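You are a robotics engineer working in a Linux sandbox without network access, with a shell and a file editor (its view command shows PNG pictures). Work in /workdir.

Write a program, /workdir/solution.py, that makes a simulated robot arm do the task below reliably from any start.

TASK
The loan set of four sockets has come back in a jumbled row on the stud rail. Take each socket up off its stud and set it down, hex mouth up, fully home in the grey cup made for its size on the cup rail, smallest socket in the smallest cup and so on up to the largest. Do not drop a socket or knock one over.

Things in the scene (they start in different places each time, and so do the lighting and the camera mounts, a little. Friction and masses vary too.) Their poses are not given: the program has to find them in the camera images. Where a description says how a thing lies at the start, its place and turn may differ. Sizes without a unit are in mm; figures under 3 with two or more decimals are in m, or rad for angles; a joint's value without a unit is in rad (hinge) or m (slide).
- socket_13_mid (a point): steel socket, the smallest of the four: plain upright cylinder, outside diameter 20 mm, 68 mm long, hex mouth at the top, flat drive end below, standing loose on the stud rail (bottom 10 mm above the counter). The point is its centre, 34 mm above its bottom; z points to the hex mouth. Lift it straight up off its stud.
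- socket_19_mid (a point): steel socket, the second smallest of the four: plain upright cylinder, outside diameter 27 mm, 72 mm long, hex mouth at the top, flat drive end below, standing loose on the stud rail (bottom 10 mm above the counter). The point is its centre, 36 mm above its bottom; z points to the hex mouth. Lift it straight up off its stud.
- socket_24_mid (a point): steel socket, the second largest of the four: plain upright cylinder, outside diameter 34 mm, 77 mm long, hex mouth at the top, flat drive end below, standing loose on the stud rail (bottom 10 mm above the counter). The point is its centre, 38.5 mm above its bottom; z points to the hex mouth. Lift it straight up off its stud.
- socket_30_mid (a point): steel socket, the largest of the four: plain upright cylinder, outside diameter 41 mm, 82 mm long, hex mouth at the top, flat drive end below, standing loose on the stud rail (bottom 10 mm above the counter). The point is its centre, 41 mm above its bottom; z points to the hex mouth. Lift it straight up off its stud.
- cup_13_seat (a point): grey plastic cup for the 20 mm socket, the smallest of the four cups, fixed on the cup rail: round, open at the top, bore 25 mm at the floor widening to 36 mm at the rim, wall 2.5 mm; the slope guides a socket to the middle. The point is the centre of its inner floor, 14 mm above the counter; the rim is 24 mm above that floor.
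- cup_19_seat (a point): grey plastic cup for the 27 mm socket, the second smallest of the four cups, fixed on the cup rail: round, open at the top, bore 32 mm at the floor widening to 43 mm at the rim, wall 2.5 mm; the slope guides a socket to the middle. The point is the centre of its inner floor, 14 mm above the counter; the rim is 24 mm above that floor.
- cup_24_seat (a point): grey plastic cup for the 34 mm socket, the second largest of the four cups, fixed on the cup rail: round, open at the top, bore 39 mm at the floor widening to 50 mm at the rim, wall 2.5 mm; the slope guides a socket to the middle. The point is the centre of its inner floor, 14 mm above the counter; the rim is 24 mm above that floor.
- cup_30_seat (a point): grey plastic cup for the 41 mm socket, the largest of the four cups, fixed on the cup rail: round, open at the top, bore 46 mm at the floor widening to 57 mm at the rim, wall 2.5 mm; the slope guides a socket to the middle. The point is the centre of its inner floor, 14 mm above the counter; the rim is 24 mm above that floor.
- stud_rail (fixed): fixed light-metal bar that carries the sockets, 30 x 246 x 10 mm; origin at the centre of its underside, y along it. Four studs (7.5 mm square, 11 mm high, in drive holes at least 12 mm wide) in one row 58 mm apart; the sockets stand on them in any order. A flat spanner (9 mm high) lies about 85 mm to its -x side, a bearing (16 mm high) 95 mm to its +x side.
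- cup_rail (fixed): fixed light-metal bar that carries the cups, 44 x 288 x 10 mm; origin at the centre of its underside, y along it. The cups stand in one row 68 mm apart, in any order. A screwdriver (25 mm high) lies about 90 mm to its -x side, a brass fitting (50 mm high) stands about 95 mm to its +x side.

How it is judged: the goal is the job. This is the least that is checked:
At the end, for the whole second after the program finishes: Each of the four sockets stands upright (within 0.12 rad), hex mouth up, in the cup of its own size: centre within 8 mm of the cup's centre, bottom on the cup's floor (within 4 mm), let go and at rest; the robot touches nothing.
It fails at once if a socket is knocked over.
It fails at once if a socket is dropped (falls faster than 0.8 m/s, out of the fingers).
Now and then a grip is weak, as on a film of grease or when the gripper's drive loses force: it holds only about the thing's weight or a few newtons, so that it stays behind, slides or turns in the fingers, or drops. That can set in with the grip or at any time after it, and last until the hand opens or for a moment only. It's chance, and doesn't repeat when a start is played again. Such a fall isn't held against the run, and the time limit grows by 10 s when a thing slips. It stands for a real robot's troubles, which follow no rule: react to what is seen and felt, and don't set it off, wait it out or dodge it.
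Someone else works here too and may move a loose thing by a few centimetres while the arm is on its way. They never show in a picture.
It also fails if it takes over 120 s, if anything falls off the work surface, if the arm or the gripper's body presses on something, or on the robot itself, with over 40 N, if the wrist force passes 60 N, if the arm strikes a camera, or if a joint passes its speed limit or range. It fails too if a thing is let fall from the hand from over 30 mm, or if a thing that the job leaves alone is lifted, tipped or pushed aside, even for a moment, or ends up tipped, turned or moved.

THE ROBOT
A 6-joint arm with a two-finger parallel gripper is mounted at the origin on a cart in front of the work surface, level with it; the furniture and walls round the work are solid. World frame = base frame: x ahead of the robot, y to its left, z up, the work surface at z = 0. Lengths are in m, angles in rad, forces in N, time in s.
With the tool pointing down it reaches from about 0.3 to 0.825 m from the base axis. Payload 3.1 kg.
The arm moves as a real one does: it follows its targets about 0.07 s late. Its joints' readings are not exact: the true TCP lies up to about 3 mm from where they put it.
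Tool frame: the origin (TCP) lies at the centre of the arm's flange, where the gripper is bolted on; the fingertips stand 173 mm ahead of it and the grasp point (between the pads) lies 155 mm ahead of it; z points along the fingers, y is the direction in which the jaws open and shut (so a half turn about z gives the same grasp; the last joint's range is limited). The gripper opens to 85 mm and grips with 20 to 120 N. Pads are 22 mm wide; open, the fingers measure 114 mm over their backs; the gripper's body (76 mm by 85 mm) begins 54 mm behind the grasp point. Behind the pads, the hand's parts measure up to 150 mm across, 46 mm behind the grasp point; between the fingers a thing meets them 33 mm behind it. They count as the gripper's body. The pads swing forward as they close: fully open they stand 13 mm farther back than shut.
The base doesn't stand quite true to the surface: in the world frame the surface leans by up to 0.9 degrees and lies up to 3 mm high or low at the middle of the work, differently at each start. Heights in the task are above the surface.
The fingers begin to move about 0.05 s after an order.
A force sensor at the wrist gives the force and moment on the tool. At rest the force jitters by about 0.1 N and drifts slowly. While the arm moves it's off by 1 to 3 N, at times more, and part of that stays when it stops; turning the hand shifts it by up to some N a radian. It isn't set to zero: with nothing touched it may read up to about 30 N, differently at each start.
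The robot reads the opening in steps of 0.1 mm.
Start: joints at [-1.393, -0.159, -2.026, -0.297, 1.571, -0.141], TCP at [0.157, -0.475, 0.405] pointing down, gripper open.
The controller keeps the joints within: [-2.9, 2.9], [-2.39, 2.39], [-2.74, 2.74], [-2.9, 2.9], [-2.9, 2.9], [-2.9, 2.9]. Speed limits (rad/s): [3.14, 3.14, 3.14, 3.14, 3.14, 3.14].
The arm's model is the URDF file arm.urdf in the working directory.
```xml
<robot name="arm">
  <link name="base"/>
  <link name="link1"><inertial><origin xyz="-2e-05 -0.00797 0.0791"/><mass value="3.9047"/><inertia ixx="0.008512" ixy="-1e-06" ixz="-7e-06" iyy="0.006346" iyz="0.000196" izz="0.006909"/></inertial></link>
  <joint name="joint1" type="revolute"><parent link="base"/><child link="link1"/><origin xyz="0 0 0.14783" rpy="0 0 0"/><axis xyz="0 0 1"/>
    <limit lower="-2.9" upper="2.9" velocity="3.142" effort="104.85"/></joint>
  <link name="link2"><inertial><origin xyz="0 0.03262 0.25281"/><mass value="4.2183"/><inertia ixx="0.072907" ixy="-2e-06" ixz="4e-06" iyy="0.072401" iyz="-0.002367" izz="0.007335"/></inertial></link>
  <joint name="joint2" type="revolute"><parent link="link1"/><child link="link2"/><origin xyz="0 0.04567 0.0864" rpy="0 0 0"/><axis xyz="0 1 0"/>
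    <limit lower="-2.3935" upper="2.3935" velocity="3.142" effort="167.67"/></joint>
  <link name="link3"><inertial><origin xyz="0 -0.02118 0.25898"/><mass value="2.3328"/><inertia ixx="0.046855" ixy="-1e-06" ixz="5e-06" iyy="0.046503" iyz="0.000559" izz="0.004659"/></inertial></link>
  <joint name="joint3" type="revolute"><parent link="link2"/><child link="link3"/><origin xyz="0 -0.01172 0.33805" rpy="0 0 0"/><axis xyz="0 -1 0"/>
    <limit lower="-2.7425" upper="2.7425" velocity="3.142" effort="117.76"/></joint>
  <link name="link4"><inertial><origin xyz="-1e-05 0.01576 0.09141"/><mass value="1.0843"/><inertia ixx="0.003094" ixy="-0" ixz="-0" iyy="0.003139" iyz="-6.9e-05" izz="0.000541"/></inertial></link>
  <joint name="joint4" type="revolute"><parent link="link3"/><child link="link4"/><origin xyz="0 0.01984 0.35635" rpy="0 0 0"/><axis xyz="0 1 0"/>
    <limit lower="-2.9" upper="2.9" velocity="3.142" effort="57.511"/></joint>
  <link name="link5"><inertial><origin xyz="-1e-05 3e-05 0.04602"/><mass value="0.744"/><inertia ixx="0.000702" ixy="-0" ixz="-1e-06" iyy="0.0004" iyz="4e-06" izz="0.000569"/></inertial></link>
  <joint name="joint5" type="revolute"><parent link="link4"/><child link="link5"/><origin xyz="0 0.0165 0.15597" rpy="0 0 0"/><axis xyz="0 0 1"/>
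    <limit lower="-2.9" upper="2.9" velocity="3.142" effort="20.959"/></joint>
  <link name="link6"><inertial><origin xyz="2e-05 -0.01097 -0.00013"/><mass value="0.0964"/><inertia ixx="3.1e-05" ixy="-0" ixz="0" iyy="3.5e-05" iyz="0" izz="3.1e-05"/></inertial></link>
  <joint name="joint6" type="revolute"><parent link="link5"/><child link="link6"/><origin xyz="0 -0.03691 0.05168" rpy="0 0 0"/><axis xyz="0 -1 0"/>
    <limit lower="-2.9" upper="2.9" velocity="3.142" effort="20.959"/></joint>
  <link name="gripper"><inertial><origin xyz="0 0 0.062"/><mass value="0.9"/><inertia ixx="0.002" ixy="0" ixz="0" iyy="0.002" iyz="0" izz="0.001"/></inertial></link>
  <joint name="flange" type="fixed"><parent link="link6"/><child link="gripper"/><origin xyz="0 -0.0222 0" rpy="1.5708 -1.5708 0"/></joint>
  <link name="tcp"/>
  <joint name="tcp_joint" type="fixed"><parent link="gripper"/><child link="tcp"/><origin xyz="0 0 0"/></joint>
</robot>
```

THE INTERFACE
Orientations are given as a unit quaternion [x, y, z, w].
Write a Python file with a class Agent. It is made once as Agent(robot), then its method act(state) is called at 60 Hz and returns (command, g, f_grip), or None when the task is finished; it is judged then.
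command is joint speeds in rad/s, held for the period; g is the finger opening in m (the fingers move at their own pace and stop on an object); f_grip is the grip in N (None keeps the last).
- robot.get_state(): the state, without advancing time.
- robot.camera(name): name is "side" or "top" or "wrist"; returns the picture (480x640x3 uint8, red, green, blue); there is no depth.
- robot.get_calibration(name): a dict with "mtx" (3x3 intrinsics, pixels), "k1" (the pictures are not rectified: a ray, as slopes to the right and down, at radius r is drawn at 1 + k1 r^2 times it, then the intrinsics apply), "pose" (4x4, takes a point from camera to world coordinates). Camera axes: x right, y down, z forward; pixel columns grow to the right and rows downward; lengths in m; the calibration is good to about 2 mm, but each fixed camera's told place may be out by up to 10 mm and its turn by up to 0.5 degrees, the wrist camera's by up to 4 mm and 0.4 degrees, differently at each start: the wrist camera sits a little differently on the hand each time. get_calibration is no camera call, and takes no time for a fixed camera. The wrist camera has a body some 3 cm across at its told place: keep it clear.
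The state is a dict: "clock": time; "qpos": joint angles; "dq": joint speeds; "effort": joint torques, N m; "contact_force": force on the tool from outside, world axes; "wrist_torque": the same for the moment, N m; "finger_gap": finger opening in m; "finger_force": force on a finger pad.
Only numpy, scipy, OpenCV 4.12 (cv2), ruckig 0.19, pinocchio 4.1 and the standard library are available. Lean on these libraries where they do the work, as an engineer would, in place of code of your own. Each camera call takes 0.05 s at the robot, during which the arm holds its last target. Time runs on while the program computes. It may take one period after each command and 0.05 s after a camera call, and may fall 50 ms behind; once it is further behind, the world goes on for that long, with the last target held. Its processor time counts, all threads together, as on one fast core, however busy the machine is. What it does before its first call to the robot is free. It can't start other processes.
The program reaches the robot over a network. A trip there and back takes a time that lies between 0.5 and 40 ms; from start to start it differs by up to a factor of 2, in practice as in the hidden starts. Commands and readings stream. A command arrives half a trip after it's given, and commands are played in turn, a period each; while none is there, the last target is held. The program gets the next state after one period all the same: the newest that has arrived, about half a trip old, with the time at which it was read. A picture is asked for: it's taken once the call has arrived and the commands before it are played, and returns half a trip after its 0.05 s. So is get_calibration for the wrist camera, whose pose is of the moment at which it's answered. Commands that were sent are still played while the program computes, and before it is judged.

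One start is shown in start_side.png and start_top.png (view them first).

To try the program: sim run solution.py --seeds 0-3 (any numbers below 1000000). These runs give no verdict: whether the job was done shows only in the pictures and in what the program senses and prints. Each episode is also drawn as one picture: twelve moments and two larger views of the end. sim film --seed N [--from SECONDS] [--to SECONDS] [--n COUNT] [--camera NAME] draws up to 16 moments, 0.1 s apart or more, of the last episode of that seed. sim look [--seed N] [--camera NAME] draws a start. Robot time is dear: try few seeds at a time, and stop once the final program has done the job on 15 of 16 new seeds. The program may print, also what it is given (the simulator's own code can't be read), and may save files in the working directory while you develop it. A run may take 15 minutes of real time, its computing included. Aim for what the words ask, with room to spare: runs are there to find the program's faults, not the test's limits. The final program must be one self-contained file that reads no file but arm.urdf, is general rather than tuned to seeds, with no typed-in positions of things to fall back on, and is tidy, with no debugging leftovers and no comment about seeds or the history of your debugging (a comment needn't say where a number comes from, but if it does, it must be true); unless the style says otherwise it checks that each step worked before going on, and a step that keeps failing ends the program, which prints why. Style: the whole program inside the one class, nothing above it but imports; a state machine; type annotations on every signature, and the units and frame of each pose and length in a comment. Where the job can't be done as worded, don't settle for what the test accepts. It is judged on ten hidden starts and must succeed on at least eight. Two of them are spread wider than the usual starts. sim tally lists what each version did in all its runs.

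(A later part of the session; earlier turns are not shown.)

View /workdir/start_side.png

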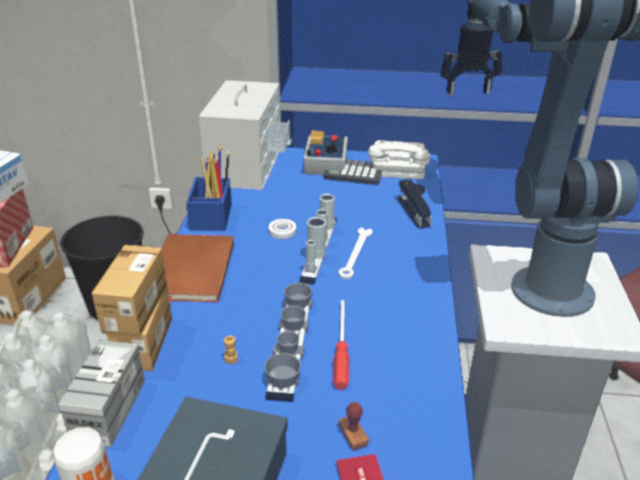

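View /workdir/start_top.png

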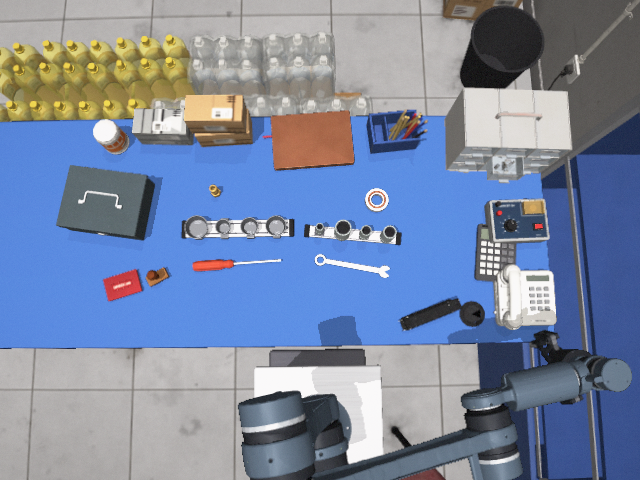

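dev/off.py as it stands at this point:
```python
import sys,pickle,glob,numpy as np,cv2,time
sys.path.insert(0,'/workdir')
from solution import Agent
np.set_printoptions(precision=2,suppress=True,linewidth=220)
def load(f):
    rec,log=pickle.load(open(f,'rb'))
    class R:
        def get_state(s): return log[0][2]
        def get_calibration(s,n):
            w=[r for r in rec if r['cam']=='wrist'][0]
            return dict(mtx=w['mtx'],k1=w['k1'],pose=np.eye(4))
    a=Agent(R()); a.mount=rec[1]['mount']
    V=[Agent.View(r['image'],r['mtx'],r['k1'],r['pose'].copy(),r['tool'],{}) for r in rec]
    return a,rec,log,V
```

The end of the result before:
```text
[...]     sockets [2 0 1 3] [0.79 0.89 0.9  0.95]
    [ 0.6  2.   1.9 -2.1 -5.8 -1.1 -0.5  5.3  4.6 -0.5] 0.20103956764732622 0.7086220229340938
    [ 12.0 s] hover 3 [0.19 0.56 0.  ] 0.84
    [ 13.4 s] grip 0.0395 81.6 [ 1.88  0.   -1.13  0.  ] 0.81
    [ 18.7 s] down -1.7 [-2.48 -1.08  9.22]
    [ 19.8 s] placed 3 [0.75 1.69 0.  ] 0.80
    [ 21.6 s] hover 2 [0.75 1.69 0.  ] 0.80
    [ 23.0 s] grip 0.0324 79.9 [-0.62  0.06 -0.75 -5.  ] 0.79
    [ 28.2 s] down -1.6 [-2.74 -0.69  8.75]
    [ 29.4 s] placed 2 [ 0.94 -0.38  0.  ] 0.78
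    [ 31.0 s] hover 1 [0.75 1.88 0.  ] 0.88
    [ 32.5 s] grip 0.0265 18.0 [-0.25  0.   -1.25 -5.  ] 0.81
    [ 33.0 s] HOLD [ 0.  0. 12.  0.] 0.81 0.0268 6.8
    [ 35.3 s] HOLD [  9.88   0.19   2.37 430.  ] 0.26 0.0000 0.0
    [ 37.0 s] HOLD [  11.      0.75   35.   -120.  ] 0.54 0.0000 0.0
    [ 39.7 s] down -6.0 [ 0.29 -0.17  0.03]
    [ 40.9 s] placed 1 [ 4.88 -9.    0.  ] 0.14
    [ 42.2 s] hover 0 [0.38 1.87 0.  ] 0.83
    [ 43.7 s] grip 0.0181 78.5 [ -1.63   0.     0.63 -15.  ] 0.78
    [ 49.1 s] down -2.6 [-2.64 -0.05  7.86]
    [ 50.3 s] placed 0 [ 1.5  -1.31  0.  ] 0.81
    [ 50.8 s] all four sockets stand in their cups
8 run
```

```bash
cd /workdir; cat > dev/o5.py <<'E'
from off import *
a,rec,log,V=load(sys.argv[1]);t0,t1,k=float(sys.argv[2]),float(sys.argv[3]),int(sys.argv[4])
for nm,i,st,h,g in [l for l in log if t0<=l[2]['clock']<=t1][::k]:
    a.state=st;n=a.hand_now()
    print(f"{st['clock']:.2f} {nm[:6]:6} {i} z={n[2]*1e3:.1f}",(n-h)*1e3,st['contact_force'],st['wrist_torque'],f"{st['finger_gap']*1e3:.1f} {st['finger_force']:.1f}")
E
python dev/o5.py data/r9697_17800.pk 20.6 23.2 4;echo; python dev/o5.py data/r0887_17957.pk 32 34.3 3; echo;python dev/o5.py data/r6496_17801.pk 22.5 23.8 3;echo; python dev/o5.py data/r2215_17801.pk 23.2 26 4
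```

```text
20.60 approa 2 z=141.5 [-1.56 -8.31  1.46 -1.25  5.85] [ 2.24  6.98 -1.76] [-0.28  0.12 -0.25] 85.0 0.0
20.67 approa 2 z=140.5 [-2.84 -3.25  0.5   2.45  3.63] [ 2.23  7.26 -1.82] [-0.25  0.08 -0.25] 85.0 0.0
20.73 approa 2 z=140.1 [-2.95  2.49  0.13  6.19  6.86] [ 2.77  5.98 -1.13] [-0.31  0.08 -0.25] 85.0 0.0
20.80 approa 2 z=140.4 [-2.14  3.87  0.37  6.24  5.54] [ 2.8   6.6  -1.38] [-0.23  0.07 -0.24] 85.0 0.0
20.87 approa 2 z=140.1 [-1.72  3.05  0.13  4.57  3.72] [ 2.55  6.18 -1.38] [-0.29  0.06 -0.24] 85.0 0.0
20.93 approa 2 z=139.8 [-1.51  2.52 -0.22  3.82  2.68] [ 2.4   6.47 -1.43] [-0.33  0.06 -0.23] 85.0 0.0
21.00 approa 2 z=139.5 [-1.35  2.32 -0.49  3.72  1.92] [ 2.76  6.25 -1.35] [-0.29  0.06 -0.24] 85.0 0.0
21.07 approa 2 z=139.3 [-1.15  1.97 -0.67  3.33  1.29] [ 2.48  6.47 -1.25] [-0.27  0.06 -0.25] 85.0 0.0
21.13 approa 2 z=139.3 [-0.74  0.93 -0.67  1.64  0.38] [ 2.34  6.27 -1.41] [-0.3   0.06 -0.23] 85.0 0.0
21.25 grasp  2 z=139.5 [-0.23 -0.32 -0.42 -0.53 -0.43] [ 2.52  5.9  -1.27] [-0.29  0.04 -0.26] 85.0 0.0
21.32 grasp  2 z=139.4 [ 0.08 -0.63  1.44 -1.03 -0.73] [ 2.16  6.21 -1.21] [-0.3   0.09 -0.24] 79.5 0.0
21.38 grasp  2 z=138.7 [ 1.8  -0.91  7.27 -1.26 -1.46] [ 1.96  6.68 -0.62] [-0.28  0.08 -0.24] 70.4 0.0
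21.45 grasp  2 z=134.6 [ 4.2  -1.24 12.82 -1.55 -2.3 ] [3.32 6.49 0.72] [-0.27  0.03 -0.25] 61.1 0.0
21.52 grasp  2 z=124.5 [ 3.88 -1.28 12.75 -1.68 -2.  ] [ 2.51  6.43 -1.64] [-0.27  0.08 -0.24] 58.0 0.0
21.58 grasp  2 z=114.2 [ 3.73 -1.3  12.4  -1.74 -1.86] [ 2.01  5.72 -1.77] [-0.3   0.08 -0.26] 58.0 0.0
21.65 grasp  2 z=104.0 [ 3.79 -1.33 12.27 -1.79 -1.85] [ 2.25  5.64 -0.91] [-0.29  0.09 -0.24] 58.0 0.0
21.72 grasp  2 z=93.9 [ 3.83 -1.34 12.13 -1.81 -1.83] [ 2.05  5.78 -0.96] [-0.28  0.08 -0.27] 58.0 0.0
21.78 grasp  2 z=83.8 [ 3.88 -1.35 11.61 -1.82 -1.81] [ 2.02  5.83 -0.67] [-0.28  0.07 -0.25] 58.0 0.0
21.85 grasp  2 z=74.2 [ 3.54 -1.39  8.37 -1.95 -1.61] [ 2.92  6.22 -1.67] [-0.28  0.06 -0.24] 58.0 0.0
21.92 grasp  2 z=67.8 [ 2.95 -1.75  3.69 -2.78 -1.34] [ 3.08  6.59 -2.44] [-0.29  0.07 -0.27] 58.0 0.0
21.98 grasp  2 z=65.8 [ 2.71 -2.62  1.77 -4.59 -1.38] [ 2.55  6.66 -1.41] [-0.29  0.07 -0.26] 58.0 0.0
22.05 grasp  2 z=65.5 [ 2.52 -3.56  1.52 -6.51 -1.45] [ 2.89  6.22 -1.32] [-0.29  0.07 -0.26] 58.0 0.0
22.12 grasp  2 z=65.0 [ 1.97 -4.24  1.01 -7.99 -1.31] [ 2.65  6.38 -1.36] [-0.32  0.09 -0.26] 56.6 0.0
22.18 grasp  2 z=64.5 [ 1.43 -4.68  0.53 -8.97 -1.17] [ 2.56  6.16 -1.22] [-0.29  0.08 -0.24] 47.2 0.0
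22.25 grasp  2 z=64.2 [ 1.03 -4.99  0.2  -9.4  -1.7 ] [ 2.59  6.19 -1.39] [-0.29  0.06 -0.26] 37.3 0.0
22.32 grasp  2 z=64.4 [ 1.12 -4.77  0.4  -8.47 -2.98] [ 2.7   5.84 -0.86] [-0.34 -0.06 -0.24] 32.4 79.7
22.38 grasp  2 z=64.5 [ 1.08 -4.6   0.45 -7.1  -5.31] [ 3.09  5.93 -0.55] [-0.33 -0.05 -0.26] 32.4 80.0
22.45 grasp  2 z=64.5 [ 0.97 -4.41  0.46 -5.74 -7.59] [3.37 5.63 1.66] [-0.34 -0.1  -0.27] 32.4 80.0
22.52 grasp  2 z=64.5 [ 0.85 -4.18  0.47 -4.62 -9.11] [3.19 4.95 3.24] [-0.42 -0.06 -0.28] 32.4 80.1
22.63 lift   2 z=64.5 [ 0.76 -3.67  0.38 -3.54 -9.22] [2.72 4.68 4.7 ] [-0.48  0.04 -0.26] 32.4 80.2
22.70 lift   2 z=64.5 [ 0.75 -3.55 -1.45 -3.3  -9.22] [2.76 4.75 4.56] [-0.49  0.03 -0.26] 32.4 80.2
22.77 lift   2 z=64.5 [-0.25 -2.91 -5.25 -3.04 -6.77] [ 2.87  5.93 -2.54] [-0.3  -0.02 -0.25] 32.4 80.0
22.83 lift   2 z=66.0 [-2.02 -2.18 -7.73 -2.47 -4.55] [ 2.67  6.17 -4.03] [-0.3   0.07 -0.24] 32.4 79.9
22.90 lift   2 z=69.6 [-2.85 -1.75 -7.87 -2.16 -3.44] [ 3.2   6.13 -3.4 ] [-0.29 -0.04 -0.26] 32.4 79.9
22.97 lift   2 z=73.3 [-3.09 -1.42 -5.7  -1.97 -2.49] [ 3.43  5.87 -2.81] [-0.33 -0.09 -0.25] 32.4 79.7
23.03 lift   2 z=75.3 [-2.73 -1.36 -3.68 -1.82 -2.54] [ 2.72  6.14 -2.71] [-0.31  0.05 -0.25] 32.4 79.7
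23.10 lift   2 z=76.0 [-2.39 -1.22 -3.02 -1.78 -1.96] [ 2.45  6.24 -3.1 ] [-0.29  0.06 -0.24] 32.4 79.7

32.01 grasp  1 z=58.3 [2.46 2.57 0.19 4.48 3.  ] [ 5.92 -0.41 -1.85] [0.03 0.31 0.03] 51.0 0.0
32.06 grasp  1 z=58.0 [ 2.16  2.72 -0.11  4.42  3.29] [ 6.14 -0.54 -1.96] [0.04 0.32 0.05] 45.1 0.0
32.11 grasp  1 z=57.8 [ 1.99  2.86 -0.3   4.47  3.45] [ 6.12 -0.59 -1.89] [0.05 0.29 0.03] 37.7 0.0
32.16 grasp  1 z=57.6 [ 1.73  2.77 -0.47  4.09  3.61] [ 6.08 -0.36 -1.96] [0.04 0.3  0.04] 30.2 0.0
32.21 grasp  1 z=58.0 [ 1.67  2.09 -0.05  3.35  2.25] [ 6.47 -0.56 -1.25] [0.03 0.31 0.04] 25.3 78.4
32.26 grasp  1 z=57.9 [ 1.5   1.88 -0.2   2.81  2.52] [ 6.41  0.   -2.37] [0.08 0.33 0.04] 25.3 79.2
32.31 grasp  1 z=57.9 [ 1.42  1.71 -0.22  2.32  2.85] [ 6.39 -0.11 -1.11] [0.08 0.32 0.05] 25.3 79.1
32.36 grasp  1 z=57.8 [ 1.36  1.7  -0.24  1.92  3.63] [ 6.7  -0.38  0.24] [0.01 0.23 0.04] 25.3 79.1
32.41 grasp  1 z=57.8 [ 1.33  1.67 -0.25  1.6   4.2 ] [ 6.74 -0.35  1.14] [0.01 0.22 0.04] 25.3 79.1
32.46 grasp  1 z=57.6 [ 1.07  1.66 -0.53  1.34  4.56] [ 6.66 -0.39 -0.04] [0.06 0.25 0.05] 26.5 18.0
32.56 lift   1 z=57.2 [ 0.5   1.46 -1.17  1.38  3.95] [ 6.51 -0.18 -1.02] [0.09 0.25 0.05] 26.8 9.4
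32.61 lift   1 z=57.1 [ 0.43  1.37 -2.84  1.68  3.65] [ 6.49 -0.22 -1.14] [0.1  0.26 0.04] 26.8 9.3
32.66 lift   1 z=57.2 [ 0.24  1.31 -5.69  1.59  3.53] [ 7.46 -0.35 -1.82] [0.01 0.2  0.05] 26.8 9.2
32.71 lift   1 z=57.8 [-0.83  1.67 -8.08  1.33  5.23] [ 6.05 -0.24 -3.81] [0.04 0.33 0.06] 26.8 9.2
32.76 lift   1 z=60.2 [-1.28  1.94 -8.67  1.35  5.83] [ 6.15 -0.71 -3.15] [0.03 0.3  0.06] 26.8 9.1
32.81 lift   1 z=63.1 [-1.68  2.17 -8.49  1.36  6.02] [ 6.18 -0.32 -2.34] [0.03 0.29 0.06] 26.8 8.3
32.86 lift   1 z=65.9 [-2.04  2.37 -7.08  1.38  6.06] [ 6.02 -0.49 -2.34] [0.05 0.33 0.05] 26.8 7.7
32.91 lift   1 z=68.0 [-2.03  2.36 -5.12  1.42  5.57] [ 5.57 -0.1  -2.43] [0.05 0.33 0.05] 26.8 7.2
32.96 lift   1 z=69.1 [-1.76  2.1  -3.95  1.33  4.98] [ 5.92 -0.39 -2.42] [0.04 0.32 0.04] 26.8 6.9
33.01 lift   1 z=69.7 [-1.49  1.96 -3.39  1.38  4.65] [ 6.01 -0.79 -2.6 ] [0.05 0.32 0.04] 26.8 6.8
33.53 carry  1 z=72.1 [ 0.06  0.94 -1.27  1.35  2.4 ] [ 6.03 -0.5  -2.83] [0.04 0.31 0.03] 26.6 9.2
33.58 carry  1 z=72.2 [-0.03  1.   -2.87  1.34  2.69] [ 6.23 -0.42 -3.  ] [0.05 0.28 0.04] 26.6 9.2
33.63 carry  1 z=73.2 [-0.49  1.13 -6.59  1.31  3.14] [ 5.94 -0.36 -3.71] [0.04 0.29 0.05] 26.6 9.2
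33.68 carry  1 z=76.6 [ -0.99   1.4  -11.59   1.26   4.26] [ 5.8  -0.17 -4.55] [0.04 0.32 0.05] 26.5 9.2
33.73 carry  1 z=83.9 [ -1.16   1.54 -16.12   1.31   4.8 ] [ 6.49  0.44 -4.43] [0.04 0.32 0.06] 26.5 9.2
33.78 carry  1 z=95.0 [ -0.99   1.41 -18.84   1.29   4.5 ] [ 6.18 -0.11 -4.88] [0.04 0.32 0.06] 25.9 9.0
33.83 carry  1 z=109.0 [ -0.38   1.08 -19.08   1.36   3.23] [ 7.48  0.3  -2.82] [0.04 0.33 0.06] 18.9 0.0
33.88 carry  1 z=124.2 [  0.3    0.63 -17.15   1.35   1.54] [ 7.58  0.37 -1.58] [0.02 0.32 0.04] 10.8 0.0
33.93 carry  1 z=138.6 [  0.84   0.33 -13.49   1.4    0.05] [ 7.71  0.26 -1.33] [0.04 0.32 0.05] 2.7 0.0
33.98 carry  1 z=150.9 [ 1.27  0.05 -8.43  1.41 -1.37] [ 6.95 -0.59 -0.2 ] [0.04 0.32 0.04] 0.1 0.0
34.03 carry  1 z=159.6 [ 1.55 -0.12 -3.27  1.42 -2.41] [ 6.42 -0.48  0.08] [0.05 0.32 0.03] 0.0 0.0
34.08 carry  1 z=164.2 [ 1.52 -0.11  0.28  1.41 -2.54] [ 6.25 -0.21 -0.18] [0.04 0.31 0.04] 0.0 0.0
34.13 carry  1 z=165.1 [ 1.08  0.14  1.11  1.37 -1.33] [ 6.32 -0.39 -1.14] [0.04 0.31 0.05] 0.0 0.0
34.18 carry  1 z=164.1 [ 0.59 -0.02  0.07  1.25  0.63] [ 6.23 -0.47 -2.46] [0.05 0.32 0.03] 0.0 0.0
34.23 carry  1 z=164.1 [ 1.31 -2.59  0.14  0.79  0.76] [ 6.34 -0.59 -2.31] [0.03 0.29 0.06] 0.0 0.0
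34.28 carry  1 z=165.5 [ 2.82 -8.29  1.48 -2.08 -0.47] [ 7.46 -1.27 -1.51] [-0.01  0.21  0.04] 0.0 0.0

22.51 grasp  2 z=57.3 [-1.53  0.72 -2.29 -0.4   2.88] [-2.87  3.46 -2.4 ] [-0.05 -0.03  0.01] 58.0 0.0
22.56 grasp  2 z=57.6 [-1.28  0.58 -2.02 -0.42  2.41] [-3.14  3.34 -2.68] [-0.05 -0.03  0.04] 58.0 0.0
22.61 grasp  2 z=57.7 [-1.16  0.52 -1.89 -0.4   2.19] [-3.36  3.42 -2.63] [-0.05 -0.02  0.03] 56.6 0.0
22.66 grasp  2 z=57.8 [-1.08  0.47 -1.8  -0.42  2.03] [-3.24  3.25 -2.78] [-0.04 -0.02  0.02] 49.7 0.0
22.71 grasp  2 z=57.9 [-1.03  0.44 -1.74 -0.41  1.94] [-3.37  3.26 -2.76] [-0.05 -0.02  0.02] 42.3 0.0
22.76 grasp  2 z=58.1 [-0.77  0.52 -1.57 -0.45  2.59] [-2.41  3.26 -1.86] [-0.03 -0.1   0.04] 34.8 0.0
22.81 grasp  2 z=58.4 [-0.44  0.43 -1.24 -0.34  2.34] [-3.82  4.23  5.28] [0.09 0.18 0.03] 32.4 80.7
22.86 grasp  2 z=58.4 [-0.45  0.44 -1.22 -0.36  2.4 ] [-3.43  3.41 -0.26] [-0.01  0.11  0.01] 32.4 80.3
22.91 grasp  2 z=58.4 [-0.46  0.44 -1.22 -0.4   2.43] [-3.41  3.49  0.75] [-0.03 -0.    0.04] 32.4 80.2
22.96 grasp  2 z=58.4 [-0.46  0.44 -1.22 -0.42  2.47] [-3.26  3.42  0.18] [-0.03 -0.04  0.03] 32.4 80.3
23.01 grasp  2 z=58.4 [-0.46  0.44 -1.22 -0.42  2.47] [-3.29  3.44  0.21] [-0.01 -0.05  0.02] 32.4 80.3
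23.11 lift   2 z=58.2 [-0.61  0.54 -1.44 -0.4   2.68] [-2.82  3.42 -3.13] [-0.06 -0.07  0.03] 33.8 5.7
23.16 lift   2 z=58.2 [-0.62  0.54 -2.03 -0.4   2.68] [-2.85  3.2  -2.77] [-0.06 -0.1   0.03] 33.8 4.8
23.21 lift   2 z=58.2 [-0.63  0.54 -4.23 -0.42  2.71] [-2.65  3.22 -3.08] [-0.06 -0.14  0.02] 33.8 4.7
23.26 lift   2 z=58.6 [-1.38  0.89 -6.79 -0.52  3.59] [-3.21  2.68 -4.07] [-0.07 -0.06  0.  ] 33.8 4.6
23.31 lift   2 z=60.5 [-2.05  1.32 -7.92 -0.41  4.35] [-2.83  3.51 -3.28] [-0.05 -0.11  0.02] 33.8 4.6
23.36 lift   2 z=62.5 [-2.96  1.92 -8.84 -0.38  5.48] [-0.78  2.05 -6.58] [-0.33 -0.73  0.02] 32.4 79.9
23.41 lift   2 z=65.4 [-2.68  3.25 -8.42 -0.28 11.15] [-3.37  4.05 -4.78] [-0.01 -0.04  0.04] 32.4 79.9
23.46 lift   2 z=68.3 [-2.3   3.34 -6.29  0.21 10.9 ] [-2.97  4.14 -4.25] [-0.04  0.01  0.04] 32.4 80.0
23.51 lift   2 z=70.6 [-1.53  2.89 -4.08  0.18 10.  ] [-3.2   3.95 -4.08] [-0.03 -0.04  0.02] 32.4 79.9
23.56 lift   2 z=71.4 [-1.37  2.36 -3.27  0.16  8.11] [-3.19  3.36 -4.39] [-0.07 -0.03  0.02] 32.4 80.0
23.66 carry  2 z=71.7 [-1.34  1.87 -2.91  0.16  6.21] [-3.47  3.62 -4.44] [-0.07 -0.02  0.03] 32.4 80.0
23.71 carry  2 z=72.0 [-1.21  1.64 -3.21  0.17  5.43] [-3.26  3.62 -4.52] [-0.05 -0.03  0.04] 32.4 80.0
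23.76 carry  2 z=72.5 [-1.39  1.39 -5.27 -0.23  5.1 ] [-3.16  3.61 -4.92] [-0.06 -0.02  0.03] 32.4 80.0

23.21 grasp  2 z=66.8 [ 2.78 -0.54  2.13 -1.73  1.6 ] [0.43 9.95 2.95] [-0.08  0.01 -0.05] 58.0 0.0
23.27 grasp  2 z=66.2 [ 2.14 -0.65  1.55 -1.75  1.11] [ 0.63 10.03  2.66] [-0.06  0.04 -0.04] 52.1 0.0
23.34 grasp  2 z=65.8 [ 1.7  -0.72  1.16 -1.76  0.79] [0.82 9.84 2.64] [-0.07  0.03 -0.06] 42.3 0.0
23.41 grasp  2 z=65.9 [ 1.63 -0.73  1.24 -1.59  0.58] [-2.57 10.02 10.82] [-0.17  0.81 -0.04] 32.8 60.8
23.48 grasp  2 z=66.0 [ 1.79 -0.84  1.37 -1.86  0.75] [1.15 9.91 4.53] [-0.07 -0.08 -0.04] 32.5 80.1
23.54 grasp  2 z=66.0 [ 1.82 -0.83  1.36 -1.83  0.72] [0.74 9.99 5.94] [-0.07  0.1  -0.05] 32.5 80.1
23.61 grasp  2 z=65.9 [ 1.61 -0.75  1.22 -1.76  0.95] [1.51 9.99 7.35] [-0.07 -0.18 -0.07] 32.4 80.1
23.68 grasp  2 z=65.7 [ 1.39 -0.81  1.01 -1.77  0.69] [1.68 9.8  6.25] [-0.09 -0.19 -0.06] 33.1 38.1
23.79 lift   2 z=65.5 [ 1.19 -0.95  0.23 -1.83  0.2 ] [1.59 9.79 5.64] [-0.08 -0.21 -0.05] 33.4 28.6
23.86 lift   2 z=65.5 [ 1.08 -0.97 -2.97 -1.85  0.01] [ 2.25 10.04  5.4 ] [-0.05 -0.28 -0.06] 33.4 28.5
23.93 lift   2 z=65.6 [-0.99 -1.26 -6.86 -1.81 -2.6 ] [-0.28  9.66 -0.38] [-0.05  0.05 -0.05] 33.4 28.2
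23.99 lift   2 z=68.3 [-2.05 -1.43 -8.08 -1.79 -3.66] [0.86 9.85 0.2 ] [-0.06 -0.   -0.05] 33.4 28.2
24.06 lift   2 z=72.1 [-2.75 -1.47 -7.15 -1.69 -3.75] [ 0.75 10.18  0.27] [-0.07  0.04 -0.04] 33.4 28.2
24.12 lift   2 z=75.0 [-2.77 -1.49 -4.65 -1.71 -3.47] [0.33 9.99 0.68] [-0.05  0.03 -0.05] 33.4 28.2
24.19 lift   2 z=76.8 [-1.9  -1.39 -2.88 -1.76 -2.64] [0.39 9.96 0.82] [-0.05  0.01 -0.04] 33.4 28.2
24.31 carry  2 z=77.9 [-1.06 -1.25 -1.84 -1.75 -1.99] [ 0.64 10.15  0.56] [-0.07  0.02 -0.04] 33.4 28.2
24.38 carry  2 z=78.6 [-0.75 -1.22 -3.1  -1.77 -1.82] [ 0.85 10.04  0.2 ] [-0.07  0.01 -0.04] 33.4 28.2
24.44 carry  2 z=80.7 [-1.1  -1.29 -8.04 -1.81 -2.46] [ 0.61 10.26 -0.7 ] [-0.06  0.02 -0.03] 33.4 28.2
24.51 carry  2 z=88.0 [ -1.49  -1.36 -14.33  -1.84  -3.11] [ 0.5   9.26 -1.08] [-0.07  0.02 -0.05] 33.4 28.2
24.57 carry  2 z=101.9 [ -1.29  -1.31 -18.26  -1.79  -2.96] [ 0.26  9.89 -1.14] [-0.06  0.   -0.05] 33.4 28.2
24.64 carry  2 z=120.4 [ -0.49  -1.16 -18.22  -1.74  -1.93] [0.64 9.39 0.19] [-0.05  0.02 -0.04] 33.4 28.2
24.71 carry  2 z=139.8 [  0.39  -1.01 -14.53  -1.71  -0.59] [0.35 9.26 1.33] [-0.08  0.02 -0.05] 33.4 28.2
24.77 carry  2 z=156.0 [ 1.13 -0.88 -7.98 -1.68  0.73] [0.72 9.69 2.56] [-0.06  0.02 -0.05] 33.4 28.2
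24.84 carry  2 z=166.0 [ 1.48 -0.83 -1.61 -1.7   1.48] [ 0.39 10.2   3.38] [-0.08  0.02 -0.06] 33.4 28.2
24.91 carry  2 z=169.0 [ 1.09 -0.9   1.01 -1.71  0.92] [0.59 9.96 1.8 ] [-0.05  0.02 -0.07] 33.4 28.2
24.98 carry  2 z=168.0 [ 0.03 -0.21  0.05 -1.2  -0.54] [ 0.38 10.65 -0.01] [-0.05  0.06 -0.03] 33.4 28.2
25.04 carry  2 z=168.2 [-0.31  3.8   0.24 -1.08 -0.5 ] [ 0.56 10.4   1.22] [-0.05  0.   -0.04] 33.4 28.2
25.11 carry  2 z=168.7 [-0.58 11.07  0.67  2.25  0.4 ] [-0.19 12.12 -0.3 ] [ 0.12  0.1  -0.04] 33.4 28.2
25.18 carry  2 z=171.1 [ 0.7  17.37  3.11  3.73  1.9 ] [ 0.65 11.6   2.29] [ 0.06 -0.   -0.05] 33.4 28.2
25.24 carry  2 z=171.5 [ 0.44 23.55  3.5   4.81  1.91] [ 0.21 11.71  0.22] [ 0.1   0.06 -0.03] 33.4 28.2
25.31 carry  2 z=171.4 [ 0.11 27.88  3.37  5.07  1.4 ] [ 0.31 11.69  0.6 ] [ 0.06  0.05 -0.05] 33.4 28.2
25.38 carry  2 z=171.4 [ 0.2  29.14  3.45  4.31  0.92] [ 0.17 10.31  0.32] [-0.04  0.03 -0.04] 33.4 28.2
25.44 carry  2 z=171.4 [ 0.   28.91  3.45  3.32  0.49] [1.09 9.07 1.16] [-0.1  -0.02 -0.05] 33.4 28.2
25.51 carry  2 z=171.1 [-1.63 28.86  3.15  2.88  0.06] [-0.79  7.75  1.28] [-0.06  0.11 -0.05] 33.4 28.2
25.57 carry  2 z=170.3 [-2.63 28.95  2.28  2.67 -0.34] [-1.31  9.22 -0.97] [-0.06  0.06 -0.06] 33.4 28.2
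25.64 carry  2 z=170.8 [-2.38 28.93  2.8   2.59 -0.55] [0.37 8.3  0.06] [-0.05  0.03 -0.05] 33.4 28.2
25.71 carry  2 z=171.1 [-2.26 28.89  3.05  2.49 -0.88] [ 0.68 10.07  0.34] [-0.07  0.04 -0.06] 33.4 28.2
25.77 carry  2 z=171.0 [-2.28 28.94  2.98  2.46 -1.15] [ 0.76 10.3   1.53] [-0.07  0.06 -0.04] 33.4 28.2
25.84 carry  2 z=171.0 [-2.16 28.37  3.01  2.3  -1.43] [ 0.89 10.27  0.92] [-0.07  0.04 -0.06] 33.4 28.2
25.91 carry  2 z=171.0 [-1.95 24.84  3.04  0.82 -1.68] [-0.07  9.24  0.65] [-0.11 -0.01 -0.07] 33.4 28.2
25.98 carry  2 z=171.0 [-2.51 16.39  3.03 -5.56 -1.86] [1.42 9.58 0.22] [-0.11 -0.02 -0.07] 33.4 28.2
```

```bash
cd /workdir; cat > dev/o6.py <<'E'
from off import *
nom=np.array([-1.393,-0.159,-2.026,-0.297,1.571,-0.141])
for f in sorted(glob.glob('data/r*.pk')):
    a,rec,log,V=load(f);E=[]
    for r in rec[1:7]:
        l=[l for l in log if l[2]['clock']<=r['t']][-1]
        q=np.array(l[2]['qpos']);E.append((q-a.joints_for(l[3],q)-(nom-log[0][2]['qpos']))*1e3)
    E=np.array(E);print(E[:,0],'j5',E[:,4],'mean',E.mean(0),'late',E[[1,2,4,5]].mean(0))
E
python dev/o6.py
```

```text
[ 2.07  0.89 -0.04 -2.44 -0.24 -0.26] j5 [ 0.82  0.21 -0.42 -1.98 -0.43 -0.34] mean [-0.   -0.11 -0.78  0.38 -0.36  0.37] late [ 0.09  0.36 -0.32  0.13 -0.25  0.68]
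[ 0.69  0.72  0.71 -1.89 -0.16 -0.17] j5 [ 1.37  0.41 -0.28 -1.23 -1.22 -0.39] mean [-0.02  0.8  -1.    0.19 -0.22  0.35] late [ 0.27  0.95 -0.41  0.26 -0.37  0.68]
[ 1.88  1.85  0.04 -2.63 -0.22 -0.21] j5 [ 1.74  0.47 -0.3  -1.86 -0.71 -0.58] mean [ 0.12  0.33  0.42  0.08 -0.21  0.25] late [ 0.37  0.49 -0.08  0.12 -0.28  0.66]
[ 2.13  1.32  0.01 -2.7  -0.26 -0.25] j5 [ 1.04  0.3  -0.37 -1.4  -0.77 -0.39] mean [ 0.04 -0.09 -0.9   0.09 -0.26  0.35] late [ 0.21  0.43 -0.37  0.14 -0.3   0.68]
[ 0.82  0.84  0.83 -2.69 -0.21 -0.2 ] j5 [ 0.77  0.17 -0.49 -2.05 -0.48 -0.48] mean [-0.1   0.03 -0.98  0.54 -0.43  0.33] late [ 0.31  0.65 -0.42  0.09 -0.32  0.68]
[ 3.78  0.8  -0.08 -2.6  -0.26 -0.25] j5 [ 1.33  0.35 -0.29 -1.21 -1.22 -0.45] mean [ 0.23 -0.2  -0.79  0.54 -0.25  0.31] late [ 0.05  0.34 -0.14  0.08 -0.4   0.67]
[ 3.94  0.75 -0.09 -2.64 -0.28 -0.26] j5 [ 1.36  0.37 -0.29 -1.68 -0.72 -0.4 ] mean [ 0.24 -0.11 -0.86  0.08 -0.23  0.32] late [ 0.03  0.38 -0.35  0.13 -0.26  0.68]
[ 2.85  0.96 -0.04 -4.54 -0.69  0.2 ] j5 [ 1.04  0.27 -0.4  -3.52 -0.6  -0.49] mean [-0.21  0.08 -0.96  0.01 -0.62  0.24] late [ 0.11  0.68 -0.42 -0.13 -0.3   0.66]
[ 4.05  0.7  -0.1  -2.71 -0.29 -0.28] j5 [ 1.72 -0.09 -0.21 -1.3  -1.31 -0.52] mean [ 0.23  0.39  0.47  0.07 -0.29  0.28] late [ 0.01  0.49 -0.1   0.13 -0.53  0.67]
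[ 1.54  0.82 -0.64 -0.4  -0.38  0.52] j5 [ 1.35  0.4  -0.31 -1.7  -0.67 -0.43] mean [ 0.24  0.4   0.43  0.1  -0.23  0.25] late [ 0.08  0.51 -0.08  0.14 -0.25  0.66]
[ 2.03  1.39  0.01 -2.89 -0.29 -0.27] j5 [ 1.11  0.31 -0.35 -2.27 -0.55 -0.32] mean [-0.   -0.2  -0.29  0.69 -0.35  0.32] late [ 0.21  0.34 -0.25  0.35 -0.23  0.68]
```

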